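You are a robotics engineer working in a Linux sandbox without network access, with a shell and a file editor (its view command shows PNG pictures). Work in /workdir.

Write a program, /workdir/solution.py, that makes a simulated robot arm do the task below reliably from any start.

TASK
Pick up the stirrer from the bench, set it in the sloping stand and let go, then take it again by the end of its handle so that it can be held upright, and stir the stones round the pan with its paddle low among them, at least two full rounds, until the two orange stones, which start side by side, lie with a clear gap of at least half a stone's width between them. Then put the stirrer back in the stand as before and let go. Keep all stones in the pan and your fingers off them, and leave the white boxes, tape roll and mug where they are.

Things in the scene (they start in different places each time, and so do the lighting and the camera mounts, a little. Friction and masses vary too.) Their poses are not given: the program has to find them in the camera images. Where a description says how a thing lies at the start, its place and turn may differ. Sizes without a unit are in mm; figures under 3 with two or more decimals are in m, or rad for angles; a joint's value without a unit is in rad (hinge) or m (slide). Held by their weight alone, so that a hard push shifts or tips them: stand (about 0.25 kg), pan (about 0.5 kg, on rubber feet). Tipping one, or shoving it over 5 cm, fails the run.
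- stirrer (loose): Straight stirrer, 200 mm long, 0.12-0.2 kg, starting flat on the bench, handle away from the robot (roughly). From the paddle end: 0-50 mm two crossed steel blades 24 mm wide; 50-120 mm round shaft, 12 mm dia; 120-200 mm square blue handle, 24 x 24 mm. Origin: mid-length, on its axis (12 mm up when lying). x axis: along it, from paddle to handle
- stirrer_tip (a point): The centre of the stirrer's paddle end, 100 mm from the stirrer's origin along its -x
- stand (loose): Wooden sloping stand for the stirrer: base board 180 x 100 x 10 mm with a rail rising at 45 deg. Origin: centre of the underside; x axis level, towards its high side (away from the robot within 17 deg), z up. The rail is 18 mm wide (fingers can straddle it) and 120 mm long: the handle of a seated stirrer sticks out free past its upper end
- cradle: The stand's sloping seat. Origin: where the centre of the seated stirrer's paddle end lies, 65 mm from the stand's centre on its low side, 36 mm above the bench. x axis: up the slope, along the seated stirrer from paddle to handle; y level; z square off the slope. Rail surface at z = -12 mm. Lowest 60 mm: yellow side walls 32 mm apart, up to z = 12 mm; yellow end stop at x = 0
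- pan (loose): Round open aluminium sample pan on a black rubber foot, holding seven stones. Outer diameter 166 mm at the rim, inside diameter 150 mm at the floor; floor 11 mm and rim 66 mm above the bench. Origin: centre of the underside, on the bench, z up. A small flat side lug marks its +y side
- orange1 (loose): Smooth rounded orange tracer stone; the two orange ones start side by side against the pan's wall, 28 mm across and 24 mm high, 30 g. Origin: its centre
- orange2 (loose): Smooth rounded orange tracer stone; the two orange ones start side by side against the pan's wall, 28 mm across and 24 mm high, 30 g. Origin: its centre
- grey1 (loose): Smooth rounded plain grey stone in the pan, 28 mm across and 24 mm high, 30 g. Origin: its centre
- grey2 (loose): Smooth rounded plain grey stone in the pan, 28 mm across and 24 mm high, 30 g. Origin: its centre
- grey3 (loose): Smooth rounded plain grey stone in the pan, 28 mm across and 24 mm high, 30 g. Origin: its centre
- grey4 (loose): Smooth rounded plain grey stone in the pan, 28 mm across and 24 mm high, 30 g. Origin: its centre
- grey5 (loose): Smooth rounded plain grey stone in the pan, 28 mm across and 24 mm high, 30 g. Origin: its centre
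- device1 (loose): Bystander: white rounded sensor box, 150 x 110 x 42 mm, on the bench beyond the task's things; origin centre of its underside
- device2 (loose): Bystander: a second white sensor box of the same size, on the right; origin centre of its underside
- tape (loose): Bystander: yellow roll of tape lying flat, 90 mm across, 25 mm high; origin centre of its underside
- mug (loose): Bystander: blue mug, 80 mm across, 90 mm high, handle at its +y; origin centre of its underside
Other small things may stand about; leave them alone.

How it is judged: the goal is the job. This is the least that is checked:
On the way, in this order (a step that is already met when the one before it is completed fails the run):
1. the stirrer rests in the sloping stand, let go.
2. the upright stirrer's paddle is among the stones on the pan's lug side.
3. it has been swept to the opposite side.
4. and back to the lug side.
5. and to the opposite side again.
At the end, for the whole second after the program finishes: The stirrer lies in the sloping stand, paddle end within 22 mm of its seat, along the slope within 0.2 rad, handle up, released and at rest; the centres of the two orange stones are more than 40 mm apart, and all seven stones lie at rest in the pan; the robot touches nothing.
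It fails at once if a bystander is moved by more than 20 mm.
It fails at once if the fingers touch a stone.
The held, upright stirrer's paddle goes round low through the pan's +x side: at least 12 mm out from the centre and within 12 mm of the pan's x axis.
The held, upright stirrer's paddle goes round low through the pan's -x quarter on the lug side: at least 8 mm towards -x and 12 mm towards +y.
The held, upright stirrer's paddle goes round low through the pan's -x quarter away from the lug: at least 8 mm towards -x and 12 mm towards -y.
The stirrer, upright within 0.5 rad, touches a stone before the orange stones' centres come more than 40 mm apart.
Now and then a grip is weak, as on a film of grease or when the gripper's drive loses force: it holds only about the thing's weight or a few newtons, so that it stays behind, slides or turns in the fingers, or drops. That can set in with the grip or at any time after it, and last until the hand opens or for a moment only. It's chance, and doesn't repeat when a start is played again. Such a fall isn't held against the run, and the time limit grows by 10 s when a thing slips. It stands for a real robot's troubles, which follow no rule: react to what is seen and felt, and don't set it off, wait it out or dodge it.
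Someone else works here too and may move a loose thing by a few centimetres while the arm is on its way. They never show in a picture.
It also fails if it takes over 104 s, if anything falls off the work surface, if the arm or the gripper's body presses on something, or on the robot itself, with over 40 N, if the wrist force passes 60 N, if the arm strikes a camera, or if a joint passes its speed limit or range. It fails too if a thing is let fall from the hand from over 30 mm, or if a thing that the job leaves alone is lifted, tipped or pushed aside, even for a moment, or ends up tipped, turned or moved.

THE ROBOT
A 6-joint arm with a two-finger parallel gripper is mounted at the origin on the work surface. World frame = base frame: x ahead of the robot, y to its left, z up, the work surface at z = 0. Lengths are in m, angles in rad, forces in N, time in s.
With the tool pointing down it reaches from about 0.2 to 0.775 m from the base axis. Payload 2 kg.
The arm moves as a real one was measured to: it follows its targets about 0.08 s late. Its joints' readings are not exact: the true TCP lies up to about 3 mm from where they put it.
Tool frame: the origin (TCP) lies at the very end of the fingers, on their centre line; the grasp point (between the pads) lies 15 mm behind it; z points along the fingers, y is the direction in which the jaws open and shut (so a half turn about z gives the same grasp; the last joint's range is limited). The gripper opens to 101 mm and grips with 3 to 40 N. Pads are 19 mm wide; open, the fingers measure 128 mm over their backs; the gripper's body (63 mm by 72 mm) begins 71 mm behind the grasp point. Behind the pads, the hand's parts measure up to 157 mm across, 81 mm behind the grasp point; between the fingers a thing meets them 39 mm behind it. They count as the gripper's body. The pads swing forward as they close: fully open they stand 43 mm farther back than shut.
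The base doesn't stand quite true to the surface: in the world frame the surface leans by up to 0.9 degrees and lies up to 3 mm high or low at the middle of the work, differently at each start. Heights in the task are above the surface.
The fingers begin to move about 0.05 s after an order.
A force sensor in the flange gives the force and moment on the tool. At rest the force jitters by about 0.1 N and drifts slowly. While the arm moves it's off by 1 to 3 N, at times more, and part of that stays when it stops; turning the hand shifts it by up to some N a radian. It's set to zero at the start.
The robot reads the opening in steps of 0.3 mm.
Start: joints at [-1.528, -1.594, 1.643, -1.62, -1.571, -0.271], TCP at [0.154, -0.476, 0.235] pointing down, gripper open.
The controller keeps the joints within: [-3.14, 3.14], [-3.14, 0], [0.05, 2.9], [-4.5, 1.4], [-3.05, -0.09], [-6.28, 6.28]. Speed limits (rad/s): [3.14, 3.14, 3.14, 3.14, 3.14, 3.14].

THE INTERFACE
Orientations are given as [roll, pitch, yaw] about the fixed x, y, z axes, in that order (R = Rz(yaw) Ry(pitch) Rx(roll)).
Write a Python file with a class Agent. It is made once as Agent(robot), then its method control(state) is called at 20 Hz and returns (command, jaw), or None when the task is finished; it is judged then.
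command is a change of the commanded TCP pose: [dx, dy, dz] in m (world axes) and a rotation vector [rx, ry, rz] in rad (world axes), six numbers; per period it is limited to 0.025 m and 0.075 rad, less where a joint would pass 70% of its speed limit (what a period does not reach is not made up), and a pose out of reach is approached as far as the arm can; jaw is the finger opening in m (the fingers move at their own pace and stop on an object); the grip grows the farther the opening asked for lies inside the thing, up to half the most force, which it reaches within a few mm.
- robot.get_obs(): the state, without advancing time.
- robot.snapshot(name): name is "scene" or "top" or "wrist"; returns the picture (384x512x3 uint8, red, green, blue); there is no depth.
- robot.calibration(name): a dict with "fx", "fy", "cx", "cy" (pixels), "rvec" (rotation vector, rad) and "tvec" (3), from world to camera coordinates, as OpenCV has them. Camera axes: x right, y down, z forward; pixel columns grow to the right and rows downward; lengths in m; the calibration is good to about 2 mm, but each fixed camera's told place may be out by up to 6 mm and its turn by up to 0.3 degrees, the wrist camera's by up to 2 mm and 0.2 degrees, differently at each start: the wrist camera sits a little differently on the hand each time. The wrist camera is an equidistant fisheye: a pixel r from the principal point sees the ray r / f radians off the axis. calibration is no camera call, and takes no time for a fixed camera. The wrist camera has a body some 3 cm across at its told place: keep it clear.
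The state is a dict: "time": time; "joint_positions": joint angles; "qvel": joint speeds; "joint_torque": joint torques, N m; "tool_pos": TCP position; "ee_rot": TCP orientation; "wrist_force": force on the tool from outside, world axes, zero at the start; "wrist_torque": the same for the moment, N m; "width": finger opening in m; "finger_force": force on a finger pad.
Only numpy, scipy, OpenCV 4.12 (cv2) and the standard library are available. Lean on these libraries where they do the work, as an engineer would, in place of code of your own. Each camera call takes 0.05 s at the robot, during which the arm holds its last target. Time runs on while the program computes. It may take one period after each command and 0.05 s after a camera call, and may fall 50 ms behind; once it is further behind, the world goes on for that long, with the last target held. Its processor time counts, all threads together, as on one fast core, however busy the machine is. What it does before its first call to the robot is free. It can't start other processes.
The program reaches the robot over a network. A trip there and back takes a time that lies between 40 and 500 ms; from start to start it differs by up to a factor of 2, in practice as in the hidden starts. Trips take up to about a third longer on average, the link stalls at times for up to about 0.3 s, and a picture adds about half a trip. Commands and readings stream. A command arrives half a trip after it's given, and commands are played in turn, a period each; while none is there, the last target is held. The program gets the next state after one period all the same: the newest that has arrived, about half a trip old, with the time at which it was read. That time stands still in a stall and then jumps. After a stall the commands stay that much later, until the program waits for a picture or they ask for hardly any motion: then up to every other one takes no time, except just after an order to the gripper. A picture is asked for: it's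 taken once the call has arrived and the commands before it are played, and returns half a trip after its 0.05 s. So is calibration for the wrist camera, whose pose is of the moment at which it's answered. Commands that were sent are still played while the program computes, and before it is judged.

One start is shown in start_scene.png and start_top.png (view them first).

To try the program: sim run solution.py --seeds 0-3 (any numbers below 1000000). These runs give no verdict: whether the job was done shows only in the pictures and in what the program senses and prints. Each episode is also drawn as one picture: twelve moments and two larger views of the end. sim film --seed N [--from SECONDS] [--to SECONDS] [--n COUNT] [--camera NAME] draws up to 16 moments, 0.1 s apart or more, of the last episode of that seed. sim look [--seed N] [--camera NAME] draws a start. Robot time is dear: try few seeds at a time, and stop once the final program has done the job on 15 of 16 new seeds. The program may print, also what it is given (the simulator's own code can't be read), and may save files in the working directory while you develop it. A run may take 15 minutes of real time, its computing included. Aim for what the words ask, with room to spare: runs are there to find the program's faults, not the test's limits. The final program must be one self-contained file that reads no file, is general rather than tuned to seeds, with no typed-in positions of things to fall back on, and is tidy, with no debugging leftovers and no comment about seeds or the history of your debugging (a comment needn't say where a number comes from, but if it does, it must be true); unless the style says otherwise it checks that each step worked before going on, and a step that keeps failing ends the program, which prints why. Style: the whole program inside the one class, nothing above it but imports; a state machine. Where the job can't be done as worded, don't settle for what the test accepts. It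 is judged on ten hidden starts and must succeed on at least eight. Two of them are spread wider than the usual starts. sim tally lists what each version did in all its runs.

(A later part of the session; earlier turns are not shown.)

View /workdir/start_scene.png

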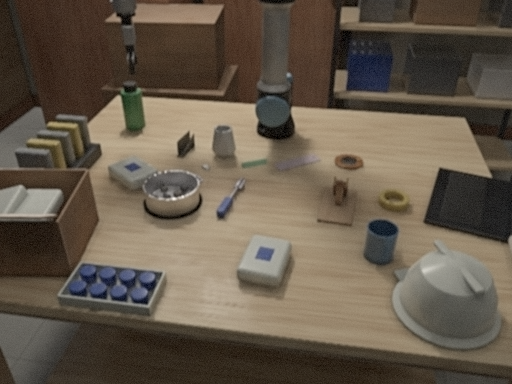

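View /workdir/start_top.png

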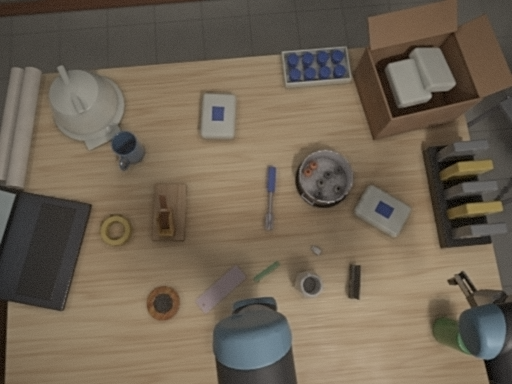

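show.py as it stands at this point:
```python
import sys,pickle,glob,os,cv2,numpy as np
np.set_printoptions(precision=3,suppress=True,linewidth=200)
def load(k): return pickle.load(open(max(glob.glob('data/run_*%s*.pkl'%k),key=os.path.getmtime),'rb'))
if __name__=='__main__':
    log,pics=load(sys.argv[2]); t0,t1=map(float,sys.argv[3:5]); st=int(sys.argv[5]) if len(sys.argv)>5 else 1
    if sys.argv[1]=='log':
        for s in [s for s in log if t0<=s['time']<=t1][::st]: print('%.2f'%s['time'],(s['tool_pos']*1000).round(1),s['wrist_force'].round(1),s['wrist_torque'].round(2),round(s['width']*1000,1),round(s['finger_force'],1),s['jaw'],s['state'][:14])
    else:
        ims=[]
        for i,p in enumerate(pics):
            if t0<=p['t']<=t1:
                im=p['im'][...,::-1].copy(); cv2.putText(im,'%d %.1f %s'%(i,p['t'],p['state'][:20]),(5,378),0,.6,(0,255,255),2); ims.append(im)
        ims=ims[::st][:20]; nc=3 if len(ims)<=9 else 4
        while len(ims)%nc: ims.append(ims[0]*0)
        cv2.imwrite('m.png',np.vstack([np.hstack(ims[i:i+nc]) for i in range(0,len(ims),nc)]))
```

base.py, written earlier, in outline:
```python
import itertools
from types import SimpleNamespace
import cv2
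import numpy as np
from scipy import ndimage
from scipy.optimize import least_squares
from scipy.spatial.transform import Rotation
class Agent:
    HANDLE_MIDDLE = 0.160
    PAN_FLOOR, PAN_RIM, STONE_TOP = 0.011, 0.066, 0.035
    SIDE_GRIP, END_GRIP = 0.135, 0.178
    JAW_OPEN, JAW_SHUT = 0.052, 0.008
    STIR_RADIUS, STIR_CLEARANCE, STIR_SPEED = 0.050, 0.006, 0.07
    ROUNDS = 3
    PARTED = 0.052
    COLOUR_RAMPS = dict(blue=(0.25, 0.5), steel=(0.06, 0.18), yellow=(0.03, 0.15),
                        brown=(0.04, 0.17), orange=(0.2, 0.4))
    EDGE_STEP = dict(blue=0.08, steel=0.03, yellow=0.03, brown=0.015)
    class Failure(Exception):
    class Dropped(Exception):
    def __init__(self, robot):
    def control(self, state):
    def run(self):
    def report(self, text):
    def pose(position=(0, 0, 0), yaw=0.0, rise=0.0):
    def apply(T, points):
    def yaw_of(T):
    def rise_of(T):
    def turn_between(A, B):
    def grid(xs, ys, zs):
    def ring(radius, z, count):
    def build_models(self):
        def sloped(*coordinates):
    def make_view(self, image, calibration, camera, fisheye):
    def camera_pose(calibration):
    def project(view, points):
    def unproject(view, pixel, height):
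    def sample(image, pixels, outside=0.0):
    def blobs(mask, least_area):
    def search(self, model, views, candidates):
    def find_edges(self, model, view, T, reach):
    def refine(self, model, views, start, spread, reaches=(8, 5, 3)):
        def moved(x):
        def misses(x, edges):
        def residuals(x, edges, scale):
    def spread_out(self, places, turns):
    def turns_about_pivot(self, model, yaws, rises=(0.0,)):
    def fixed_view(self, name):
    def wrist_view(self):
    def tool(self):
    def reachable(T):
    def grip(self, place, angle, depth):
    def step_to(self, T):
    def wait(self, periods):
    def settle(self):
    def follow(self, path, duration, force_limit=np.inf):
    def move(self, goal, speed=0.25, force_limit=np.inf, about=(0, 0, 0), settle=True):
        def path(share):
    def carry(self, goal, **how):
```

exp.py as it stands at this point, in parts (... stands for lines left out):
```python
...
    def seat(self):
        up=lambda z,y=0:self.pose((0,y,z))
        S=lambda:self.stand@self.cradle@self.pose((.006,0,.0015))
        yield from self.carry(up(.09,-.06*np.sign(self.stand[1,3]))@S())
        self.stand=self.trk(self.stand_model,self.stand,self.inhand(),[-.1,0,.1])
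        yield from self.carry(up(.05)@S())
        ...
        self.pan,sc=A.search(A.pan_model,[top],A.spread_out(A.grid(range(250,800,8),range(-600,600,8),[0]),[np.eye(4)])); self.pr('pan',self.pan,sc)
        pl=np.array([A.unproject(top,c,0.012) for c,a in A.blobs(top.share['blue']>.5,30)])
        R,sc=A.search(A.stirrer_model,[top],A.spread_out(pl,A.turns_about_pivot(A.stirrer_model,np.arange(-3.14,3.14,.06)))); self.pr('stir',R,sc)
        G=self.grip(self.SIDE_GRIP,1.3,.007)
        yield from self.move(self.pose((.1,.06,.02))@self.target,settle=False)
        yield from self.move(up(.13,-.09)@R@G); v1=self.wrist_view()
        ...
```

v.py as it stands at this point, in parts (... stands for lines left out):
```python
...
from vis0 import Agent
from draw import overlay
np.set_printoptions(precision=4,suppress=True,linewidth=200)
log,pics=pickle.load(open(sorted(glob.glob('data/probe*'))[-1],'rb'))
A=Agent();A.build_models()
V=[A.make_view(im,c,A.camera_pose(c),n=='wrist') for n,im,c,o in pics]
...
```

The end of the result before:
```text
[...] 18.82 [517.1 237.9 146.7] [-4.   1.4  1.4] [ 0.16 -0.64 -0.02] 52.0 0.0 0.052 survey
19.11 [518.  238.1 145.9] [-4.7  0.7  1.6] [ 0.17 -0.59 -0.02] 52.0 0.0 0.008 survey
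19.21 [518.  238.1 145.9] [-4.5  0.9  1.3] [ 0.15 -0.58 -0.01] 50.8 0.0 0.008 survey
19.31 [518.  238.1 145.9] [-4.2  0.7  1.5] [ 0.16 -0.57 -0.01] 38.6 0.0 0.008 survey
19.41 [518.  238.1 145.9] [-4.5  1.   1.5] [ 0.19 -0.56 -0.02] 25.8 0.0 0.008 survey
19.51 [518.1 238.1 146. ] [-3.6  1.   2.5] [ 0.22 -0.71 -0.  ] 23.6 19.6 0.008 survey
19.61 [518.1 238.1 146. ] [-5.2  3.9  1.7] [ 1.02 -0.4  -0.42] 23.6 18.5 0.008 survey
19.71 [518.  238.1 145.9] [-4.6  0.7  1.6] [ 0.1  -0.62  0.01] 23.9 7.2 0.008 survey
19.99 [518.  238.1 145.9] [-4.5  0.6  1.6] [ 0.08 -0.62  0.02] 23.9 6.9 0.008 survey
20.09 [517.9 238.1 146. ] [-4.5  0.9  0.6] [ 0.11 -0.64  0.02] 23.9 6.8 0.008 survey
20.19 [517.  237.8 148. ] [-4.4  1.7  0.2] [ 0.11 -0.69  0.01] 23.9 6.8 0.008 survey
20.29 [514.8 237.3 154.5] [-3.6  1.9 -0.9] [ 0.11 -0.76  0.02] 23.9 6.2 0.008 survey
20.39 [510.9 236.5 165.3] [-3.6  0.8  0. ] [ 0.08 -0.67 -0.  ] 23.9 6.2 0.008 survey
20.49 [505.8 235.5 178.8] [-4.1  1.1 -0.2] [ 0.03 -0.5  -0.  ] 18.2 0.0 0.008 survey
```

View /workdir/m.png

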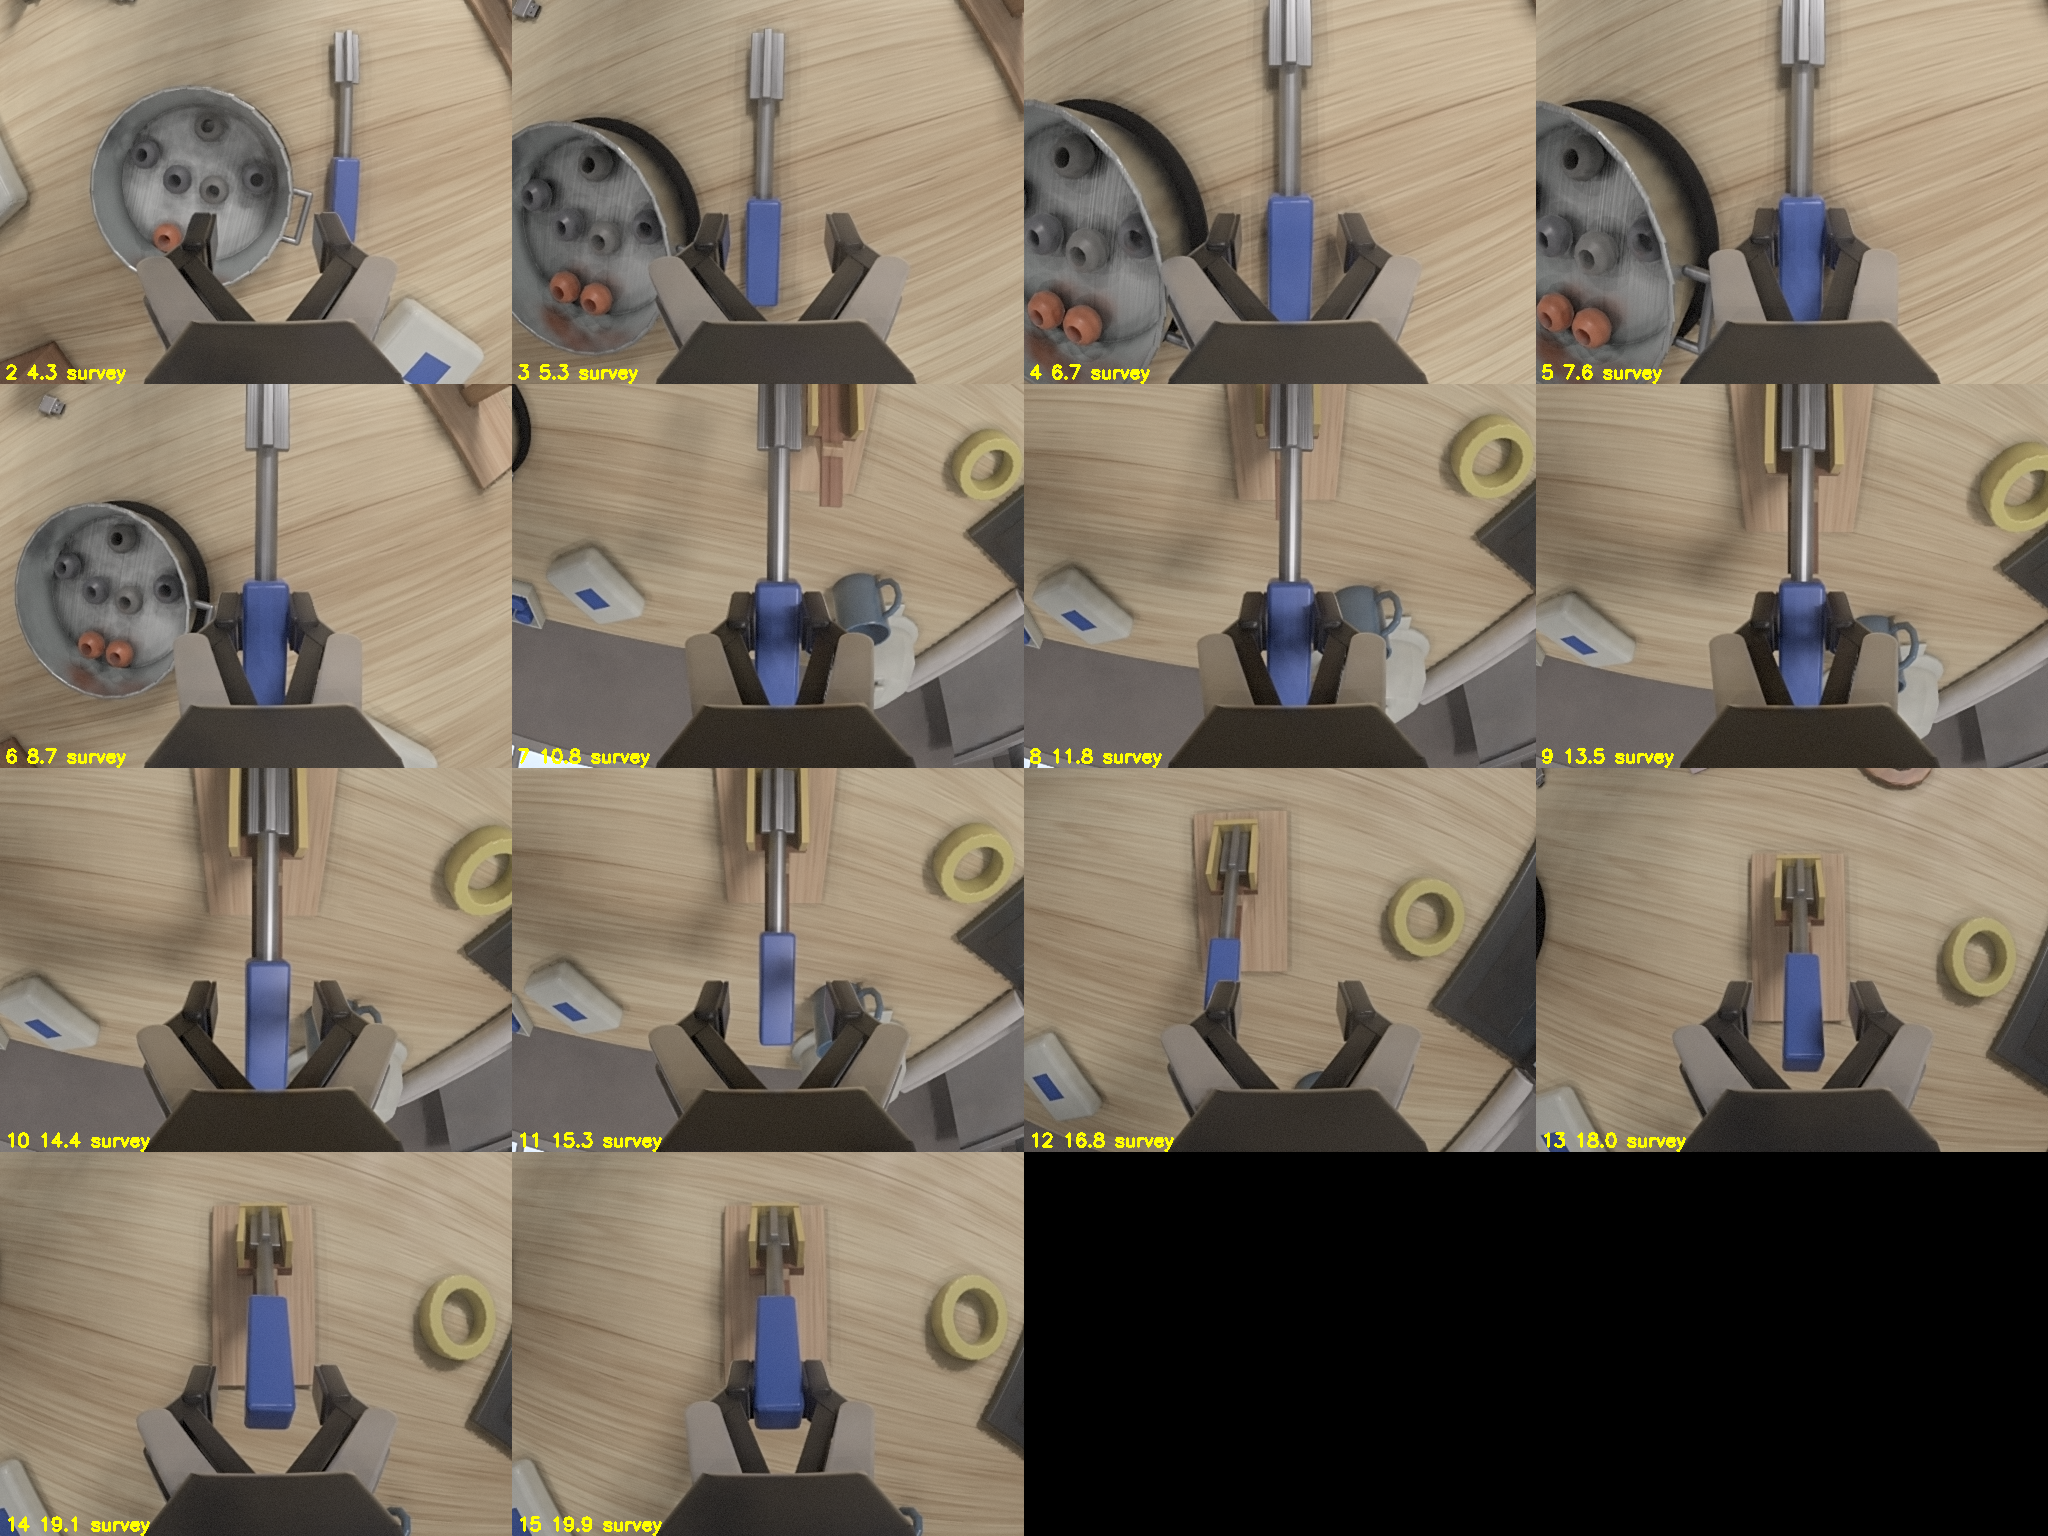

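```bash
cd /workdir; sed -i 's/self.SIDE_GRIP,1.3,.007/0.13,1.2,.007/; s/up(.09,-.06\*np.sign(self.stand\[1,3\]))@S()/self.pose((-.07,-.06*np.sign(self.stand[1,3]),.07))@S()/' exp.py; cat exp.py harness.part > dev.py; sim run dev.py --seeds 0; python3 show.py pic '' 19 70
```

View /workdir/m.png

```bash
cd /workdir; mkdir -p tops; for s in $(seq 0 39); do f=$(sim look --seed $s --camera top | sed 's/picture: //'); cp $f tops/$s.png; done
cat > t.py <<'E'
import pickle,glob,cv2,numpy as np
from base import Agent
np.set_printoptions(precision=3,suppress=True,linewidth=200)
log,pics=pickle.load(open(sorted(glob.glob('data/probe*'))[-1],'rb')); c=pics[0][2]
A=Agent(None); out=[]
for s in range(40):
    im=cv2.imread('tops/%d.png'%s); top=A.make_view(im[...,::-1],c,A.camera_pose(c),False)
    pl=[A.unproject(top,p[::-1]*2,0.057) for p in np.argwhere(cv2.dilate(top.share['yellow'],np.ones((9,9)))[::2,::2]>.5)]
    pl=np.array([p for p in pl if .25<np.hypot(*p[:2])<.8])
    S,s1=A.search(A.stand_model,[top],A.spread_out(pl,A.turns_about_pivot(A.stand_model,np.linspace(-.45,.45,7))))
    P,s2=A.search(A.pan_model,[top],A.spread_out(A.grid(range(250,800,8),range(-600,600,8),[0]),[np.eye(4)]))
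    pl=np.array([A.unproject(top,c_,0.012) for c_,a in A.blobs(top.share['blue']>.5,30)])
    R,s3=A.search(A.stirrer_model,[top],A.spread_out(pl,A.turns_about_pivot(A.stirrer_model,np.arange(-3.14,3.14,.06))))
    print(s,S[:2,3],'%.2f'%s1,P[:2,3],'%.2f'%s2,R[:2,3],'%.2f %.2f'%(A.yaw_of(R),s3),'pan',A.apply(np.linalg.inv(R),P[:3,3])[:2],'stand',A.apply(np.linalg.inv(R),S[:3,3])[:2])
    for T,col in((S,(0,0,255)),(P,(0,255,0)),(R,(255,0,255))): cv2.circle(im,tuple(A.project(top,T[:3,3]).astype(int).tolist()),3,col,-1)
    out.append(im[90:270,90:430])
cv2.imwrite('m2.png',np.vstack([np.hstack(out[i:i+5]) for i in range(0,40,5)]))
E
python3 t.py
```

View /workdir/m2.png

```text
seed 0: ran (59.13 s, 0.38 s of it while the program computed)
  peaks (forces smoothed over 0.04 s; joint_speed as a share of its limit): {'wrist_N': 4.33, 'joint_speed': 0.67}
  printed:
    data/run_8437512798.pkl
       0.0 s  survey
        stand [ 5.324e+02 -3.454e+02 -2.000e-01] -17.2 0.0 0.84 F [0. 0. 0.] 0.1008 0.0
        pan [578. 248.   0.] 0.0 0.0 0.9 F [0. 0. 0.] 0.1008 0.0
        stir [457.9 -78.6  12. ] 16.0 0.0 0.97 F [0. 0. 0.] 0.1008 0.0
        stir [454.4 -84.6  13.8] 18.1 -0.2 0.53 F [ 3.9 -7.5 -2.1] 0.052 0.0
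        exp [121.2   0.   40.1] 0.0 201.2 0 F [ 4.3 -6.6 -0.1] 0.0233 18.9
        held [121.1   0.4  40.4] -0.2 201.4 0.57 F [ 4.6 -6.4 -0.2] 0.0233 18.9
        held [119.3   0.8  44.2] -0.2 202.8 0.52 F [ 4.4 -7.1 -4.2] 0.0233 18.5
        held [118.6   0.2  45.8] -0.2 203.4 0.65 F [ 3.1 -9.8  0.7] 0.0233 18.4
        trk 0.92 [ 5.317e+02 -3.485e+02  4.000e-01] -16.3 0.0 0.84 F [ 3.1 -9.8  0.7] 0.0233 18.4
        held [119.9   0.7  42.6] -0.1 202.3 0.73 F [ 3.1 -9.6 -0.2] 0.0233 18.5
        trk 0.19 [ 533.3 -348.4    2.5] -17.4 0.0 0.93 F [ 3.1 -9.6 -0.2] 0.0233 18.5
    True
        held [124.    0.3  32.7] -0.3 198.8 0.64 F [ 2.5 -9.4  0.9] 0.0233 18.5
        trk 0.37 [ 530.9 -347.1    3.7] -16.9 -0.0 0.82 F [ 2.5 -9.4  0.9] 0.0233 18.5
        seated [ 1.1 -0.9  4.4] -0.6 -4.8 0.53 F [  2.6 -10.5  -0.6] 0.052 0.0
    [[ 9.96436811e-01  1.02712664e-02  8.37148881e-02  1.05204837e-03]
     [-1.03096614e-02  9.99946854e-01  2.63463824e-05 -8.90678892e-04]
     [-8.37101684e-02 -8.89324652e-04  9.96489747e-01  4.44123930e-03]
     [ 0.00000000e+00  0.00000000e+00  0.00000000e+00  1.00000000e+00]]
    alpha 0.5
        exp [ 85.3   0.  141.2] 0.0 241.4 0 F [ 2.8 -9.6 -0.7] 0.0241 19.1
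        held [ 79.8  -0.3 145.4] -0.0 243.7 0.7 F [  2.8 -10.   -0.6] 0.0241 19.1
        held [ 81.1  -0.6 145.1] -0.1 243.0 0.66 F [ 2.9 -9.8 -2.6] 0.0239 17.7
        held [ 82.6  -0.3 144.1] -0.1 242.0 0.55 F [  3.2 -10.    0.6] 0.0239 17.6
        held [ 81.4  -0.  144.8] -0.1 242.2 0.67 F [ 4.2 -7.   0.6] 0.0239 17.7
        trk 0.84 [578.1 245.5   5. ] 0.0 0.0 0.99 F [ 4.2 -7.   0.6] 0.0239 17.7
    [[-0.055 -0.013]
     [-0.025 -0.019]
     [-0.025  0.055]
     [-0.016  0.002]
     [-0.016  0.031]
     [-0.01  -0.055]
     [-0.006  0.055]
     [ 0.003  0.037]
     [ 0.005 -0.024]
     [ 0.007  0.056]
     [ 0.015 -0.003]
     [ 0.015  0.025]
     [ 0.025  0.051]
     [ 0.035 -0.045]
     [ 0.037  0.04 ]
     [ 0.048 -0.027]] [0.40519503 0.2088384  0.22163552 0.6687257  0.17758447 0.70771503
     0.22108501 0.25252616 0.2331053  0.30753982 0.33994994 0.21514338
     0.254426   0.19458932 0.21810472 0.30014983]
    [0.044 0.009] 0.03138470965295043
        held [ 8.240e+01 -1.000e-01  1.445e+02] -0.1 241.8 0.93 F [ 4.1 -6.5  0.5] 0.0239 17.7
        trk 0.36 [576.7 244.1   6.4] 0.0 -0.0 1.0 F [ 4.1 -6.5  0.5] 0.0239 17.7
    True
        held [ 8.120e+01 -1.000e-01  1.453e+02] -0.1 242.3 0.93 F [ 4.3 -6.5  0.9] 0.0239 17.7
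        trk 0.49 [577.4 244.5   6. ] 0.0 -0.0 1.0 F [ 4.3 -6.5  0.9] 0.0239 17.7
        held [ 66.5  -0.  151.7] -0.1 247.5 0.95 F [ 7.3 -7.1  0.8] 0.0236 17.9
        trk 0.94 [578.3 244.    5.2] 0.0 -0.0 0.97 F [ 7.3 -7.1  0.8] 0.0236 17.9
        held [ 69.3  -0.3 150.5] -0.1 246.6 0.78 F [ 2.5 -3.4  1.4] 0.0236 18.2
        trk 0.81 [578.5 244.7   5.4] 0.0 -0.0 0.99 F [ 2.5 -3.4  1.4] 0.0236 18.2
        held [ 70.5  -0.3 149.9] -0.1 246.2 0.82 F [ 4.8 -6.6  0.3] 0.0236 18.3
        trk 0.43 [581.4 235.1   5.6] 0.0 -0.0 1.0 F [ 4.8 -6.6  0.3] 0.0236 18.3
        held [7.060e+01 1.000e-01 1.502e+02] -0.1 246.1 0.89 F [ 6.  -6.1  1.1] 0.0236 18.6
        trk 0.94 [582.6 234.8   5. ] 0.0 -0.0 0.97 F [ 6.  -6.1  1.1] 0.0236 18.6
        held [ 66.3  -0.3 151.5] -0.1 247.6 0.76 F [ 5.3 -3.3  0.3] 0.0236 18.6
        trk 0.87 [582.7 235.6   4.9] 0.0 0.0 1.0 F [ 5.3 -3.3  0.3] 0.0236 18.6
        held [ 92.6   0.  139.5] -0.1 238.1 0.82 F [ 4.6 -6.1  0.7] 0.0236 19.1
        trk 0.43 [581.5 235.3   5.5] 0.0 -0.0 1.0 F [ 4.6 -6.1  0.7] 0.0236 19.1
        held [ 92.1   0.5 140.1] -0.1 238.3 0.84 F [ 5.  -6.2  1. ] 0.0236 19.1
        trk 0.87 [582.7 234.8   4.9] 0.0 0.0 0.97 F [ 5.  -6.2  1. ] 0.0236 19.1
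        held [9.010e+01 1.000e-01 1.412e+02] -0.1 239.1 0.8 F [ 3.7 -5.9  0.6] 0.0236 18.7
        trk 0.85 [582.8 235.7   5. ] -0.0 0.0 0.98 F [ 3.7 -5.9  0.6] 0.0236 18.7
        held [ 94.2   0.3 138.5] -0.1 237.5 0.84 F [ 4.4 -6.3  0.5] 0.0236 18.7
        held [ 88.3   0.2 142.1] -0.1 239.7 0.56 F [ 4.8 -6.   0.7] 0.0236 18.8
        held [ 87.   -0.4 144. ] -0.1 240.7 0.73 F [  2.7 -10.   -3.1] 0.0236 18.7
        trk 0.59 [ 530.9 -349.3    3.2] -16.7 0.0 0.6 F [  2.7 -10.   -3.1] 0.0236 18.7
        held [ 91.5  -0.3 141.3] -0.1 239.0 0.74 F [ 2.  -9.9 -3.7] 0.0236 18.7
        trk 0.30 [ 534.1 -347.8    3.5] -14.9 -0.0 0.71 F [ 2.  -9.9 -3.7] 0.0236 18.7
    True
        held [ 95.4  -0.3 138.9] -0.1 237.4 0.65 F [  3.1 -10.   -2.6] 0.0236 18.7
        trk 0.60 [ 530.3 -347.5    3.7] -17.0 -0.0 0.7 F [  3.1 -10.   -2.6] 0.0236 18.7
        seated [4.7 0.4 1.3] 0.7 -2.9 0.48 F [  3.3 -10.2   0. ] 0.052 0.0
    [[ 9.98746302e-01 -1.25975378e-02  4.84471409e-02  4.74616429e-03]
     [ 7.47974379e-03  9.94507062e-01  1.04401906e-01  3.78674541e-04]
     [-4.94962307e-02 -1.03908645e-01  9.93354477e-01  1.30939797e-03]
     [ 0.00000000e+00  0.00000000e+00  0.00000000e+00  1.00000000e+00]]
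seed 0 drawn, picture: /workdir/pics/film_3_0.png
1 run
```

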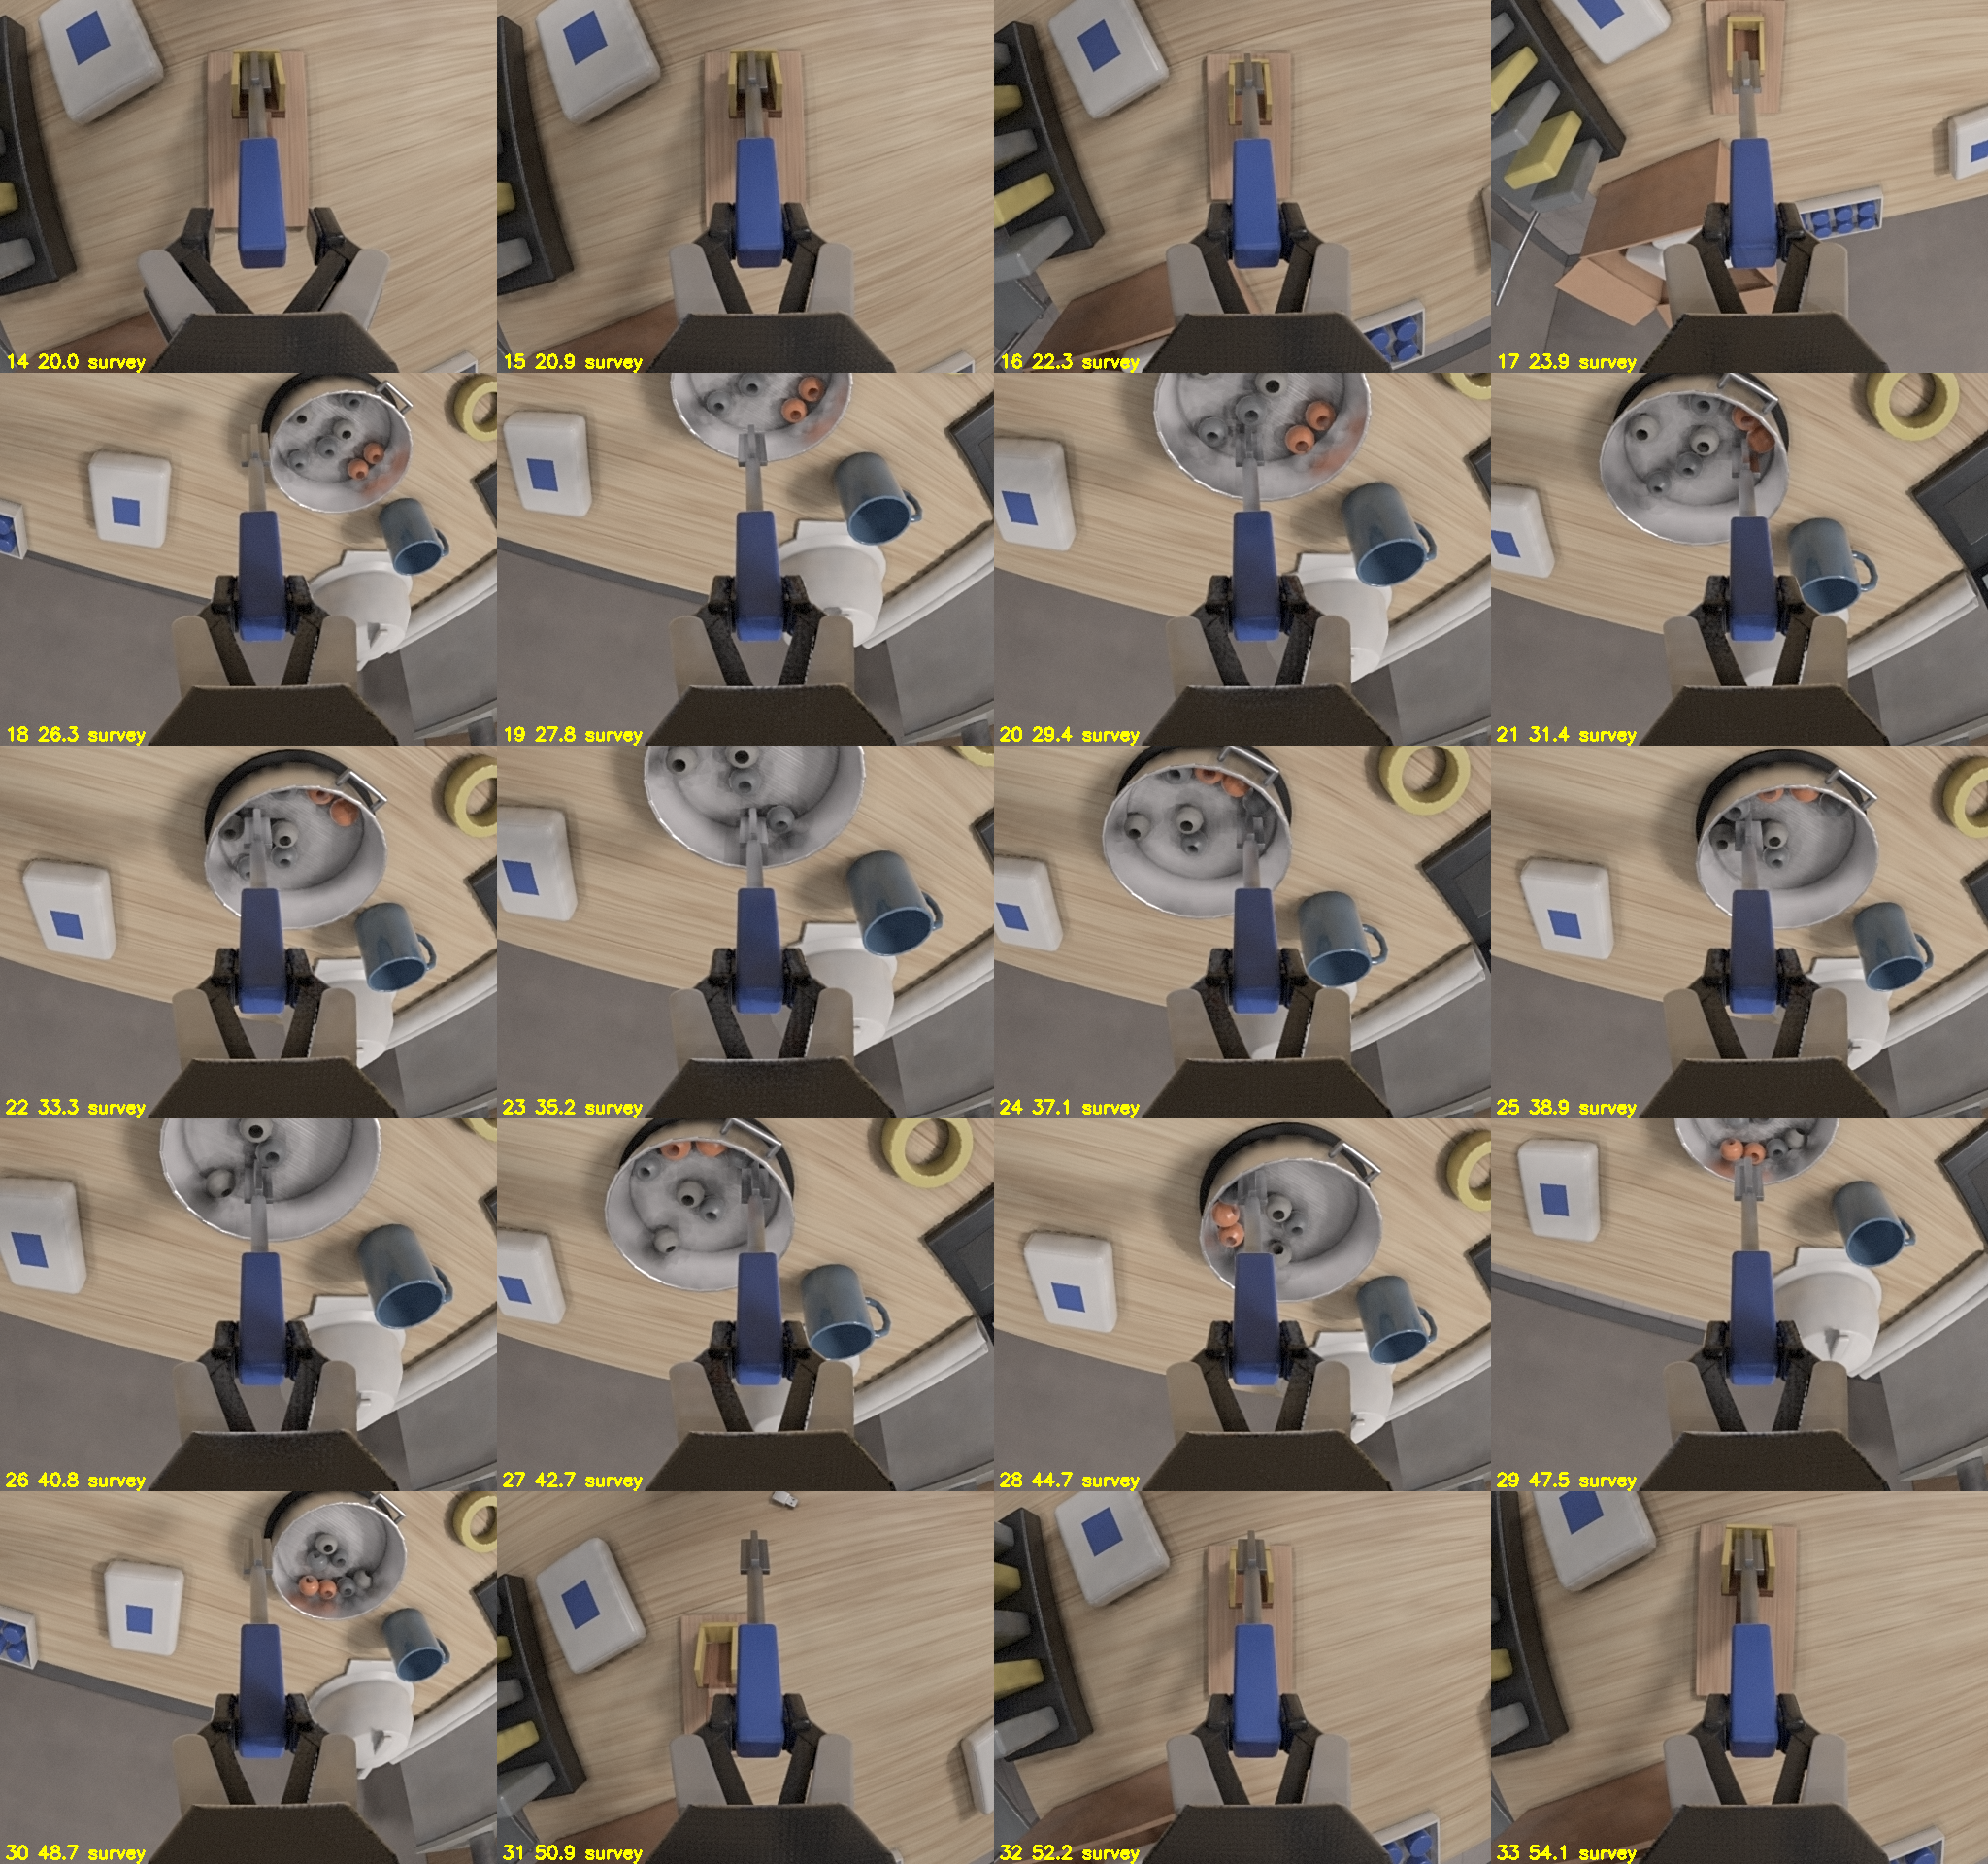

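```text
0 [ 0.538 -0.346] 0.84 [0.578 0.248] 0.90 [ 0.458 -0.079] 0.28 0.97 pan [0.206 0.281] stand [ 0.004 -0.279]
1 [0.456 0.21 ] 0.85 [ 0.538 -0.176] 0.99 [ 0.44  -0.011] -0.32 0.95 pan [ 0.145 -0.126] stand [-0.054  0.215]
2 [ 0.127 -0.537] 0.36 [0.57 0.24] 0.88 [ 0.429 -0.058] -0.32 0.95 pan [0.04  0.327] stand [-0.137 -0.549]
3 [0.631 0.255] 0.41 [ 0.562 -0.264] 0.98 [0.403 0.068] -0.02 0.87 pan [ 0.165 -0.329] stand [0.224 0.192]
4 [ 0.058 -0.441] 0.47 [0.65  0.104] 0.92 [ 0.457 -0.046] -0.14 0.90 pan [0.17  0.175] stand [-0.34  -0.447]
5 [ 0.549 -0.232] 0.80 [0.586 0.232] 0.93 [0.394 0.023] -0.08 0.96 pan [0.174 0.224] stand [ 0.175 -0.242]
6 [ 0.47  -0.251] 0.48 [0.602 0.16 ] 0.96 [0.398 0.049] -0.38 0.85 pan [0.148 0.179] stand [ 0.178 -0.252]
7 [0.658 0.145] 0.83 [ 0.546 -0.296] 0.93 [0.424 0.019] -0.44 0.94 pan [ 0.244 -0.233] stand [0.157 0.214]
8 [ 0.499 -0.282] 0.86 [0.53  0.176] 0.94 [ 0.395 -0.079] -0.38 0.95 pan [0.03  0.287] stand [ 0.171 -0.15 ]
9 [0.526 0.301] 0.46 [ 0.546 -0.352] 0.96 [0.409 0.045] -0.32 0.89 pan [ 0.255 -0.333] stand [0.03 0.28]
10 [0.616 0.254] 0.82 [ 0.554 -0.24 ] 0.98 [0.404 0.036] -0.32 0.89 pan [ 0.229 -0.215] stand [0.133 0.274]
11 [ 0.431 -0.337] 0.46 [0.466 0.136] 0.96 [ 0.374 -0.112] -0.02 0.92 pan [0.087 0.25 ] stand [ 0.061 -0.223]
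12 [ 0.445 -0.307] 0.88 [0.506 0.32 ] 0.94 [0.403 0.084] 0.16 0.95 pan [0.14  0.217] stand [-0.02  -0.393]
13 [0.458 0.208] 0.70 [ 0.474 -0.256] 0.91 [ 0.453 -0.056] -0.44 0.91 pan [ 0.104 -0.172] stand [-0.108  0.241]
14 [0.532 0.313] 0.78 [ 0.506 -0.344] 0.91 [ 0.502 -0.076] 0.04 0.94 pan [-0.007 -0.268] stand [0.046 0.387]
15 [ 0.561 -0.204] 0.62 [0.482 0.224] 0.95 [0.465 0.08 ] -0.02 0.90 pan [0.014 0.145] stand [ 0.101 -0.282]
16 [0.608 0.187] 0.79 [ 0.498 -0.296] 0.87 [ 0.508 -0.041] -0.44 0.93 pan [ 0.099 -0.235] stand [-0.007  0.249]
17 [ 0.609 -0.285] 0.56 [0.57  0.248] 0.97 [0.407 0.069] -0.26 0.86 pan [0.111 0.215] stand [ 0.286 -0.29 ]
18 [0.623 0.261] 0.78 [ 0.602 -0.32 ] 0.99 [ 0.461 -0.023] 0.46 0.94 pan [-0.005 -0.329] stand [0.271 0.182]
19 [0.423 0.266] 0.56 [ 0.586 -0.28 ] 0.97 [0.426 0.117] 0.16 0.75 pan [ 0.095 -0.417] stand [0.021 0.147]
20 [0.452 0.198] 0.78 [ 0.458 -0.232] 0.93 [0.476 0.096] 0.16 0.98 pan [-0.07  -0.321] stand [-0.008  0.104]
21 [ 0.525 -0.642] 0.36 [0.49  0.304] 0.77 [ 0.44  -0.147] 0.28 0.56 pan [0.173 0.419] stand [-0.056 -0.499]
22 [ 0.059 -0.501] 0.40 [ 0.538 -0.248] 0.96 [ 0.474 -0.076] -0.20 0.96 pan [ 0.097 -0.156] stand [-0.322 -0.499]
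23 [ 0.531 -0.167] 0.53 [0.586 0.168] 0.95 [0.414 0.083] -0.26 0.91 pan [0.144 0.127] stand [ 0.177 -0.211]
24 [ 0.541 -0.286] 0.67 [0.482 0.208] 0.89 [0.417 0.008] 0.46 0.86 pan [0.147 0.151] stand [-0.019 -0.318]
25 [ 0.128 -0.49 ] 0.42 [0.466 0.304] 0.97 [ 0.434 -0.029] -0.20 0.73 pan [-0.035  0.333] stand [-0.209 -0.512]
26 [0.574 0.283] 0.49 [ 0.442 -0.296] 0.98 [0.441 0.001] -0.38 0.81 pan [ 0.111 -0.276] stand [0.018 0.311]
27 [0.59  0.139] 0.41 [ 0.482 -0.24 ] 0.94 [ 0.477 -0.102] 0.22 0.91 pan [-0.025 -0.136] stand [0.163 0.211]
28 [ 0.557 -0.185] 0.59 [0.594 0.104] 0.97 [ 0.361 -0.045] 0.04 0.90 pan [0.239 0.14 ] stand [ 0.19  -0.147]
29 [ 0.059 -0.485] 0.40 [0.53  0.184] 0.90 [ 0.395 -0.039] 0.34 0.93 pan [0.202 0.165] stand [-0.465 -0.308]
30 [ 0.512 -0.254] 0.72 [0.498 0.256] 0.92 [0.477 0.033] 0.70 0.92 pan [0.159 0.157] stand [-0.158 -0.242]
31 [0.535 0.145] 0.73 [ 0.53  -0.272] 0.97 [ 0.442 -0.01 ] 0.22 0.94 pan [ 0.029 -0.275] stand [0.124 0.131]
32 [ 0.524 -0.248] 0.74 [0.474 0.136] 0.86 [0.51  0.011] 0.22 0.97 pan [-0.008  0.13 ] stand [-0.042 -0.257]
33 [0.63  0.249] 0.84 [ 0.546 -0.272] 0.98 [0.433 0.093] -0.08 0.95 pan [ 0.142 -0.355] stand [0.184 0.171]
34 [ 0.612 -0.157] 0.61 [0.506 0.248] 0.99 [0.525 0.067] 0.52 0.86 pan [0.074 0.167] stand [-0.035 -0.238]
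35 [ 0.076 -0.509] 0.39 [ 0.41  -0.296] 0.95 [ 0.525 -0.038] 0.52 0.89 pan [-0.228 -0.167] stand [-0.624 -0.186]
36 [ 0.6   -0.331] 0.65 [0.458 0.328] 0.98 [ 0.422 -0.063] -0.56 0.88 pan [-0.177  0.35 ] stand [ 0.294 -0.133]
37 [0.474 0.139] 0.69 [ 0.522 -0.328] 0.93 [ 0.392 -0.018] -0.44 0.95 pan [ 0.25  -0.225] stand [0.007 0.177]
38 [ 0.081 -0.525] 0.37 [0.538 0.144] 0.85 [ 0.484 -0.168] 0.04 0.80 pan [0.066 0.309] stand [-0.417 -0.341]
39 [0.599 0.266] 0.64 [ 0.634 -0.192] 0.90 [0.438 0.004] -0.20 0.91 pan [ 0.231 -0.153] stand [0.106 0.289]
```

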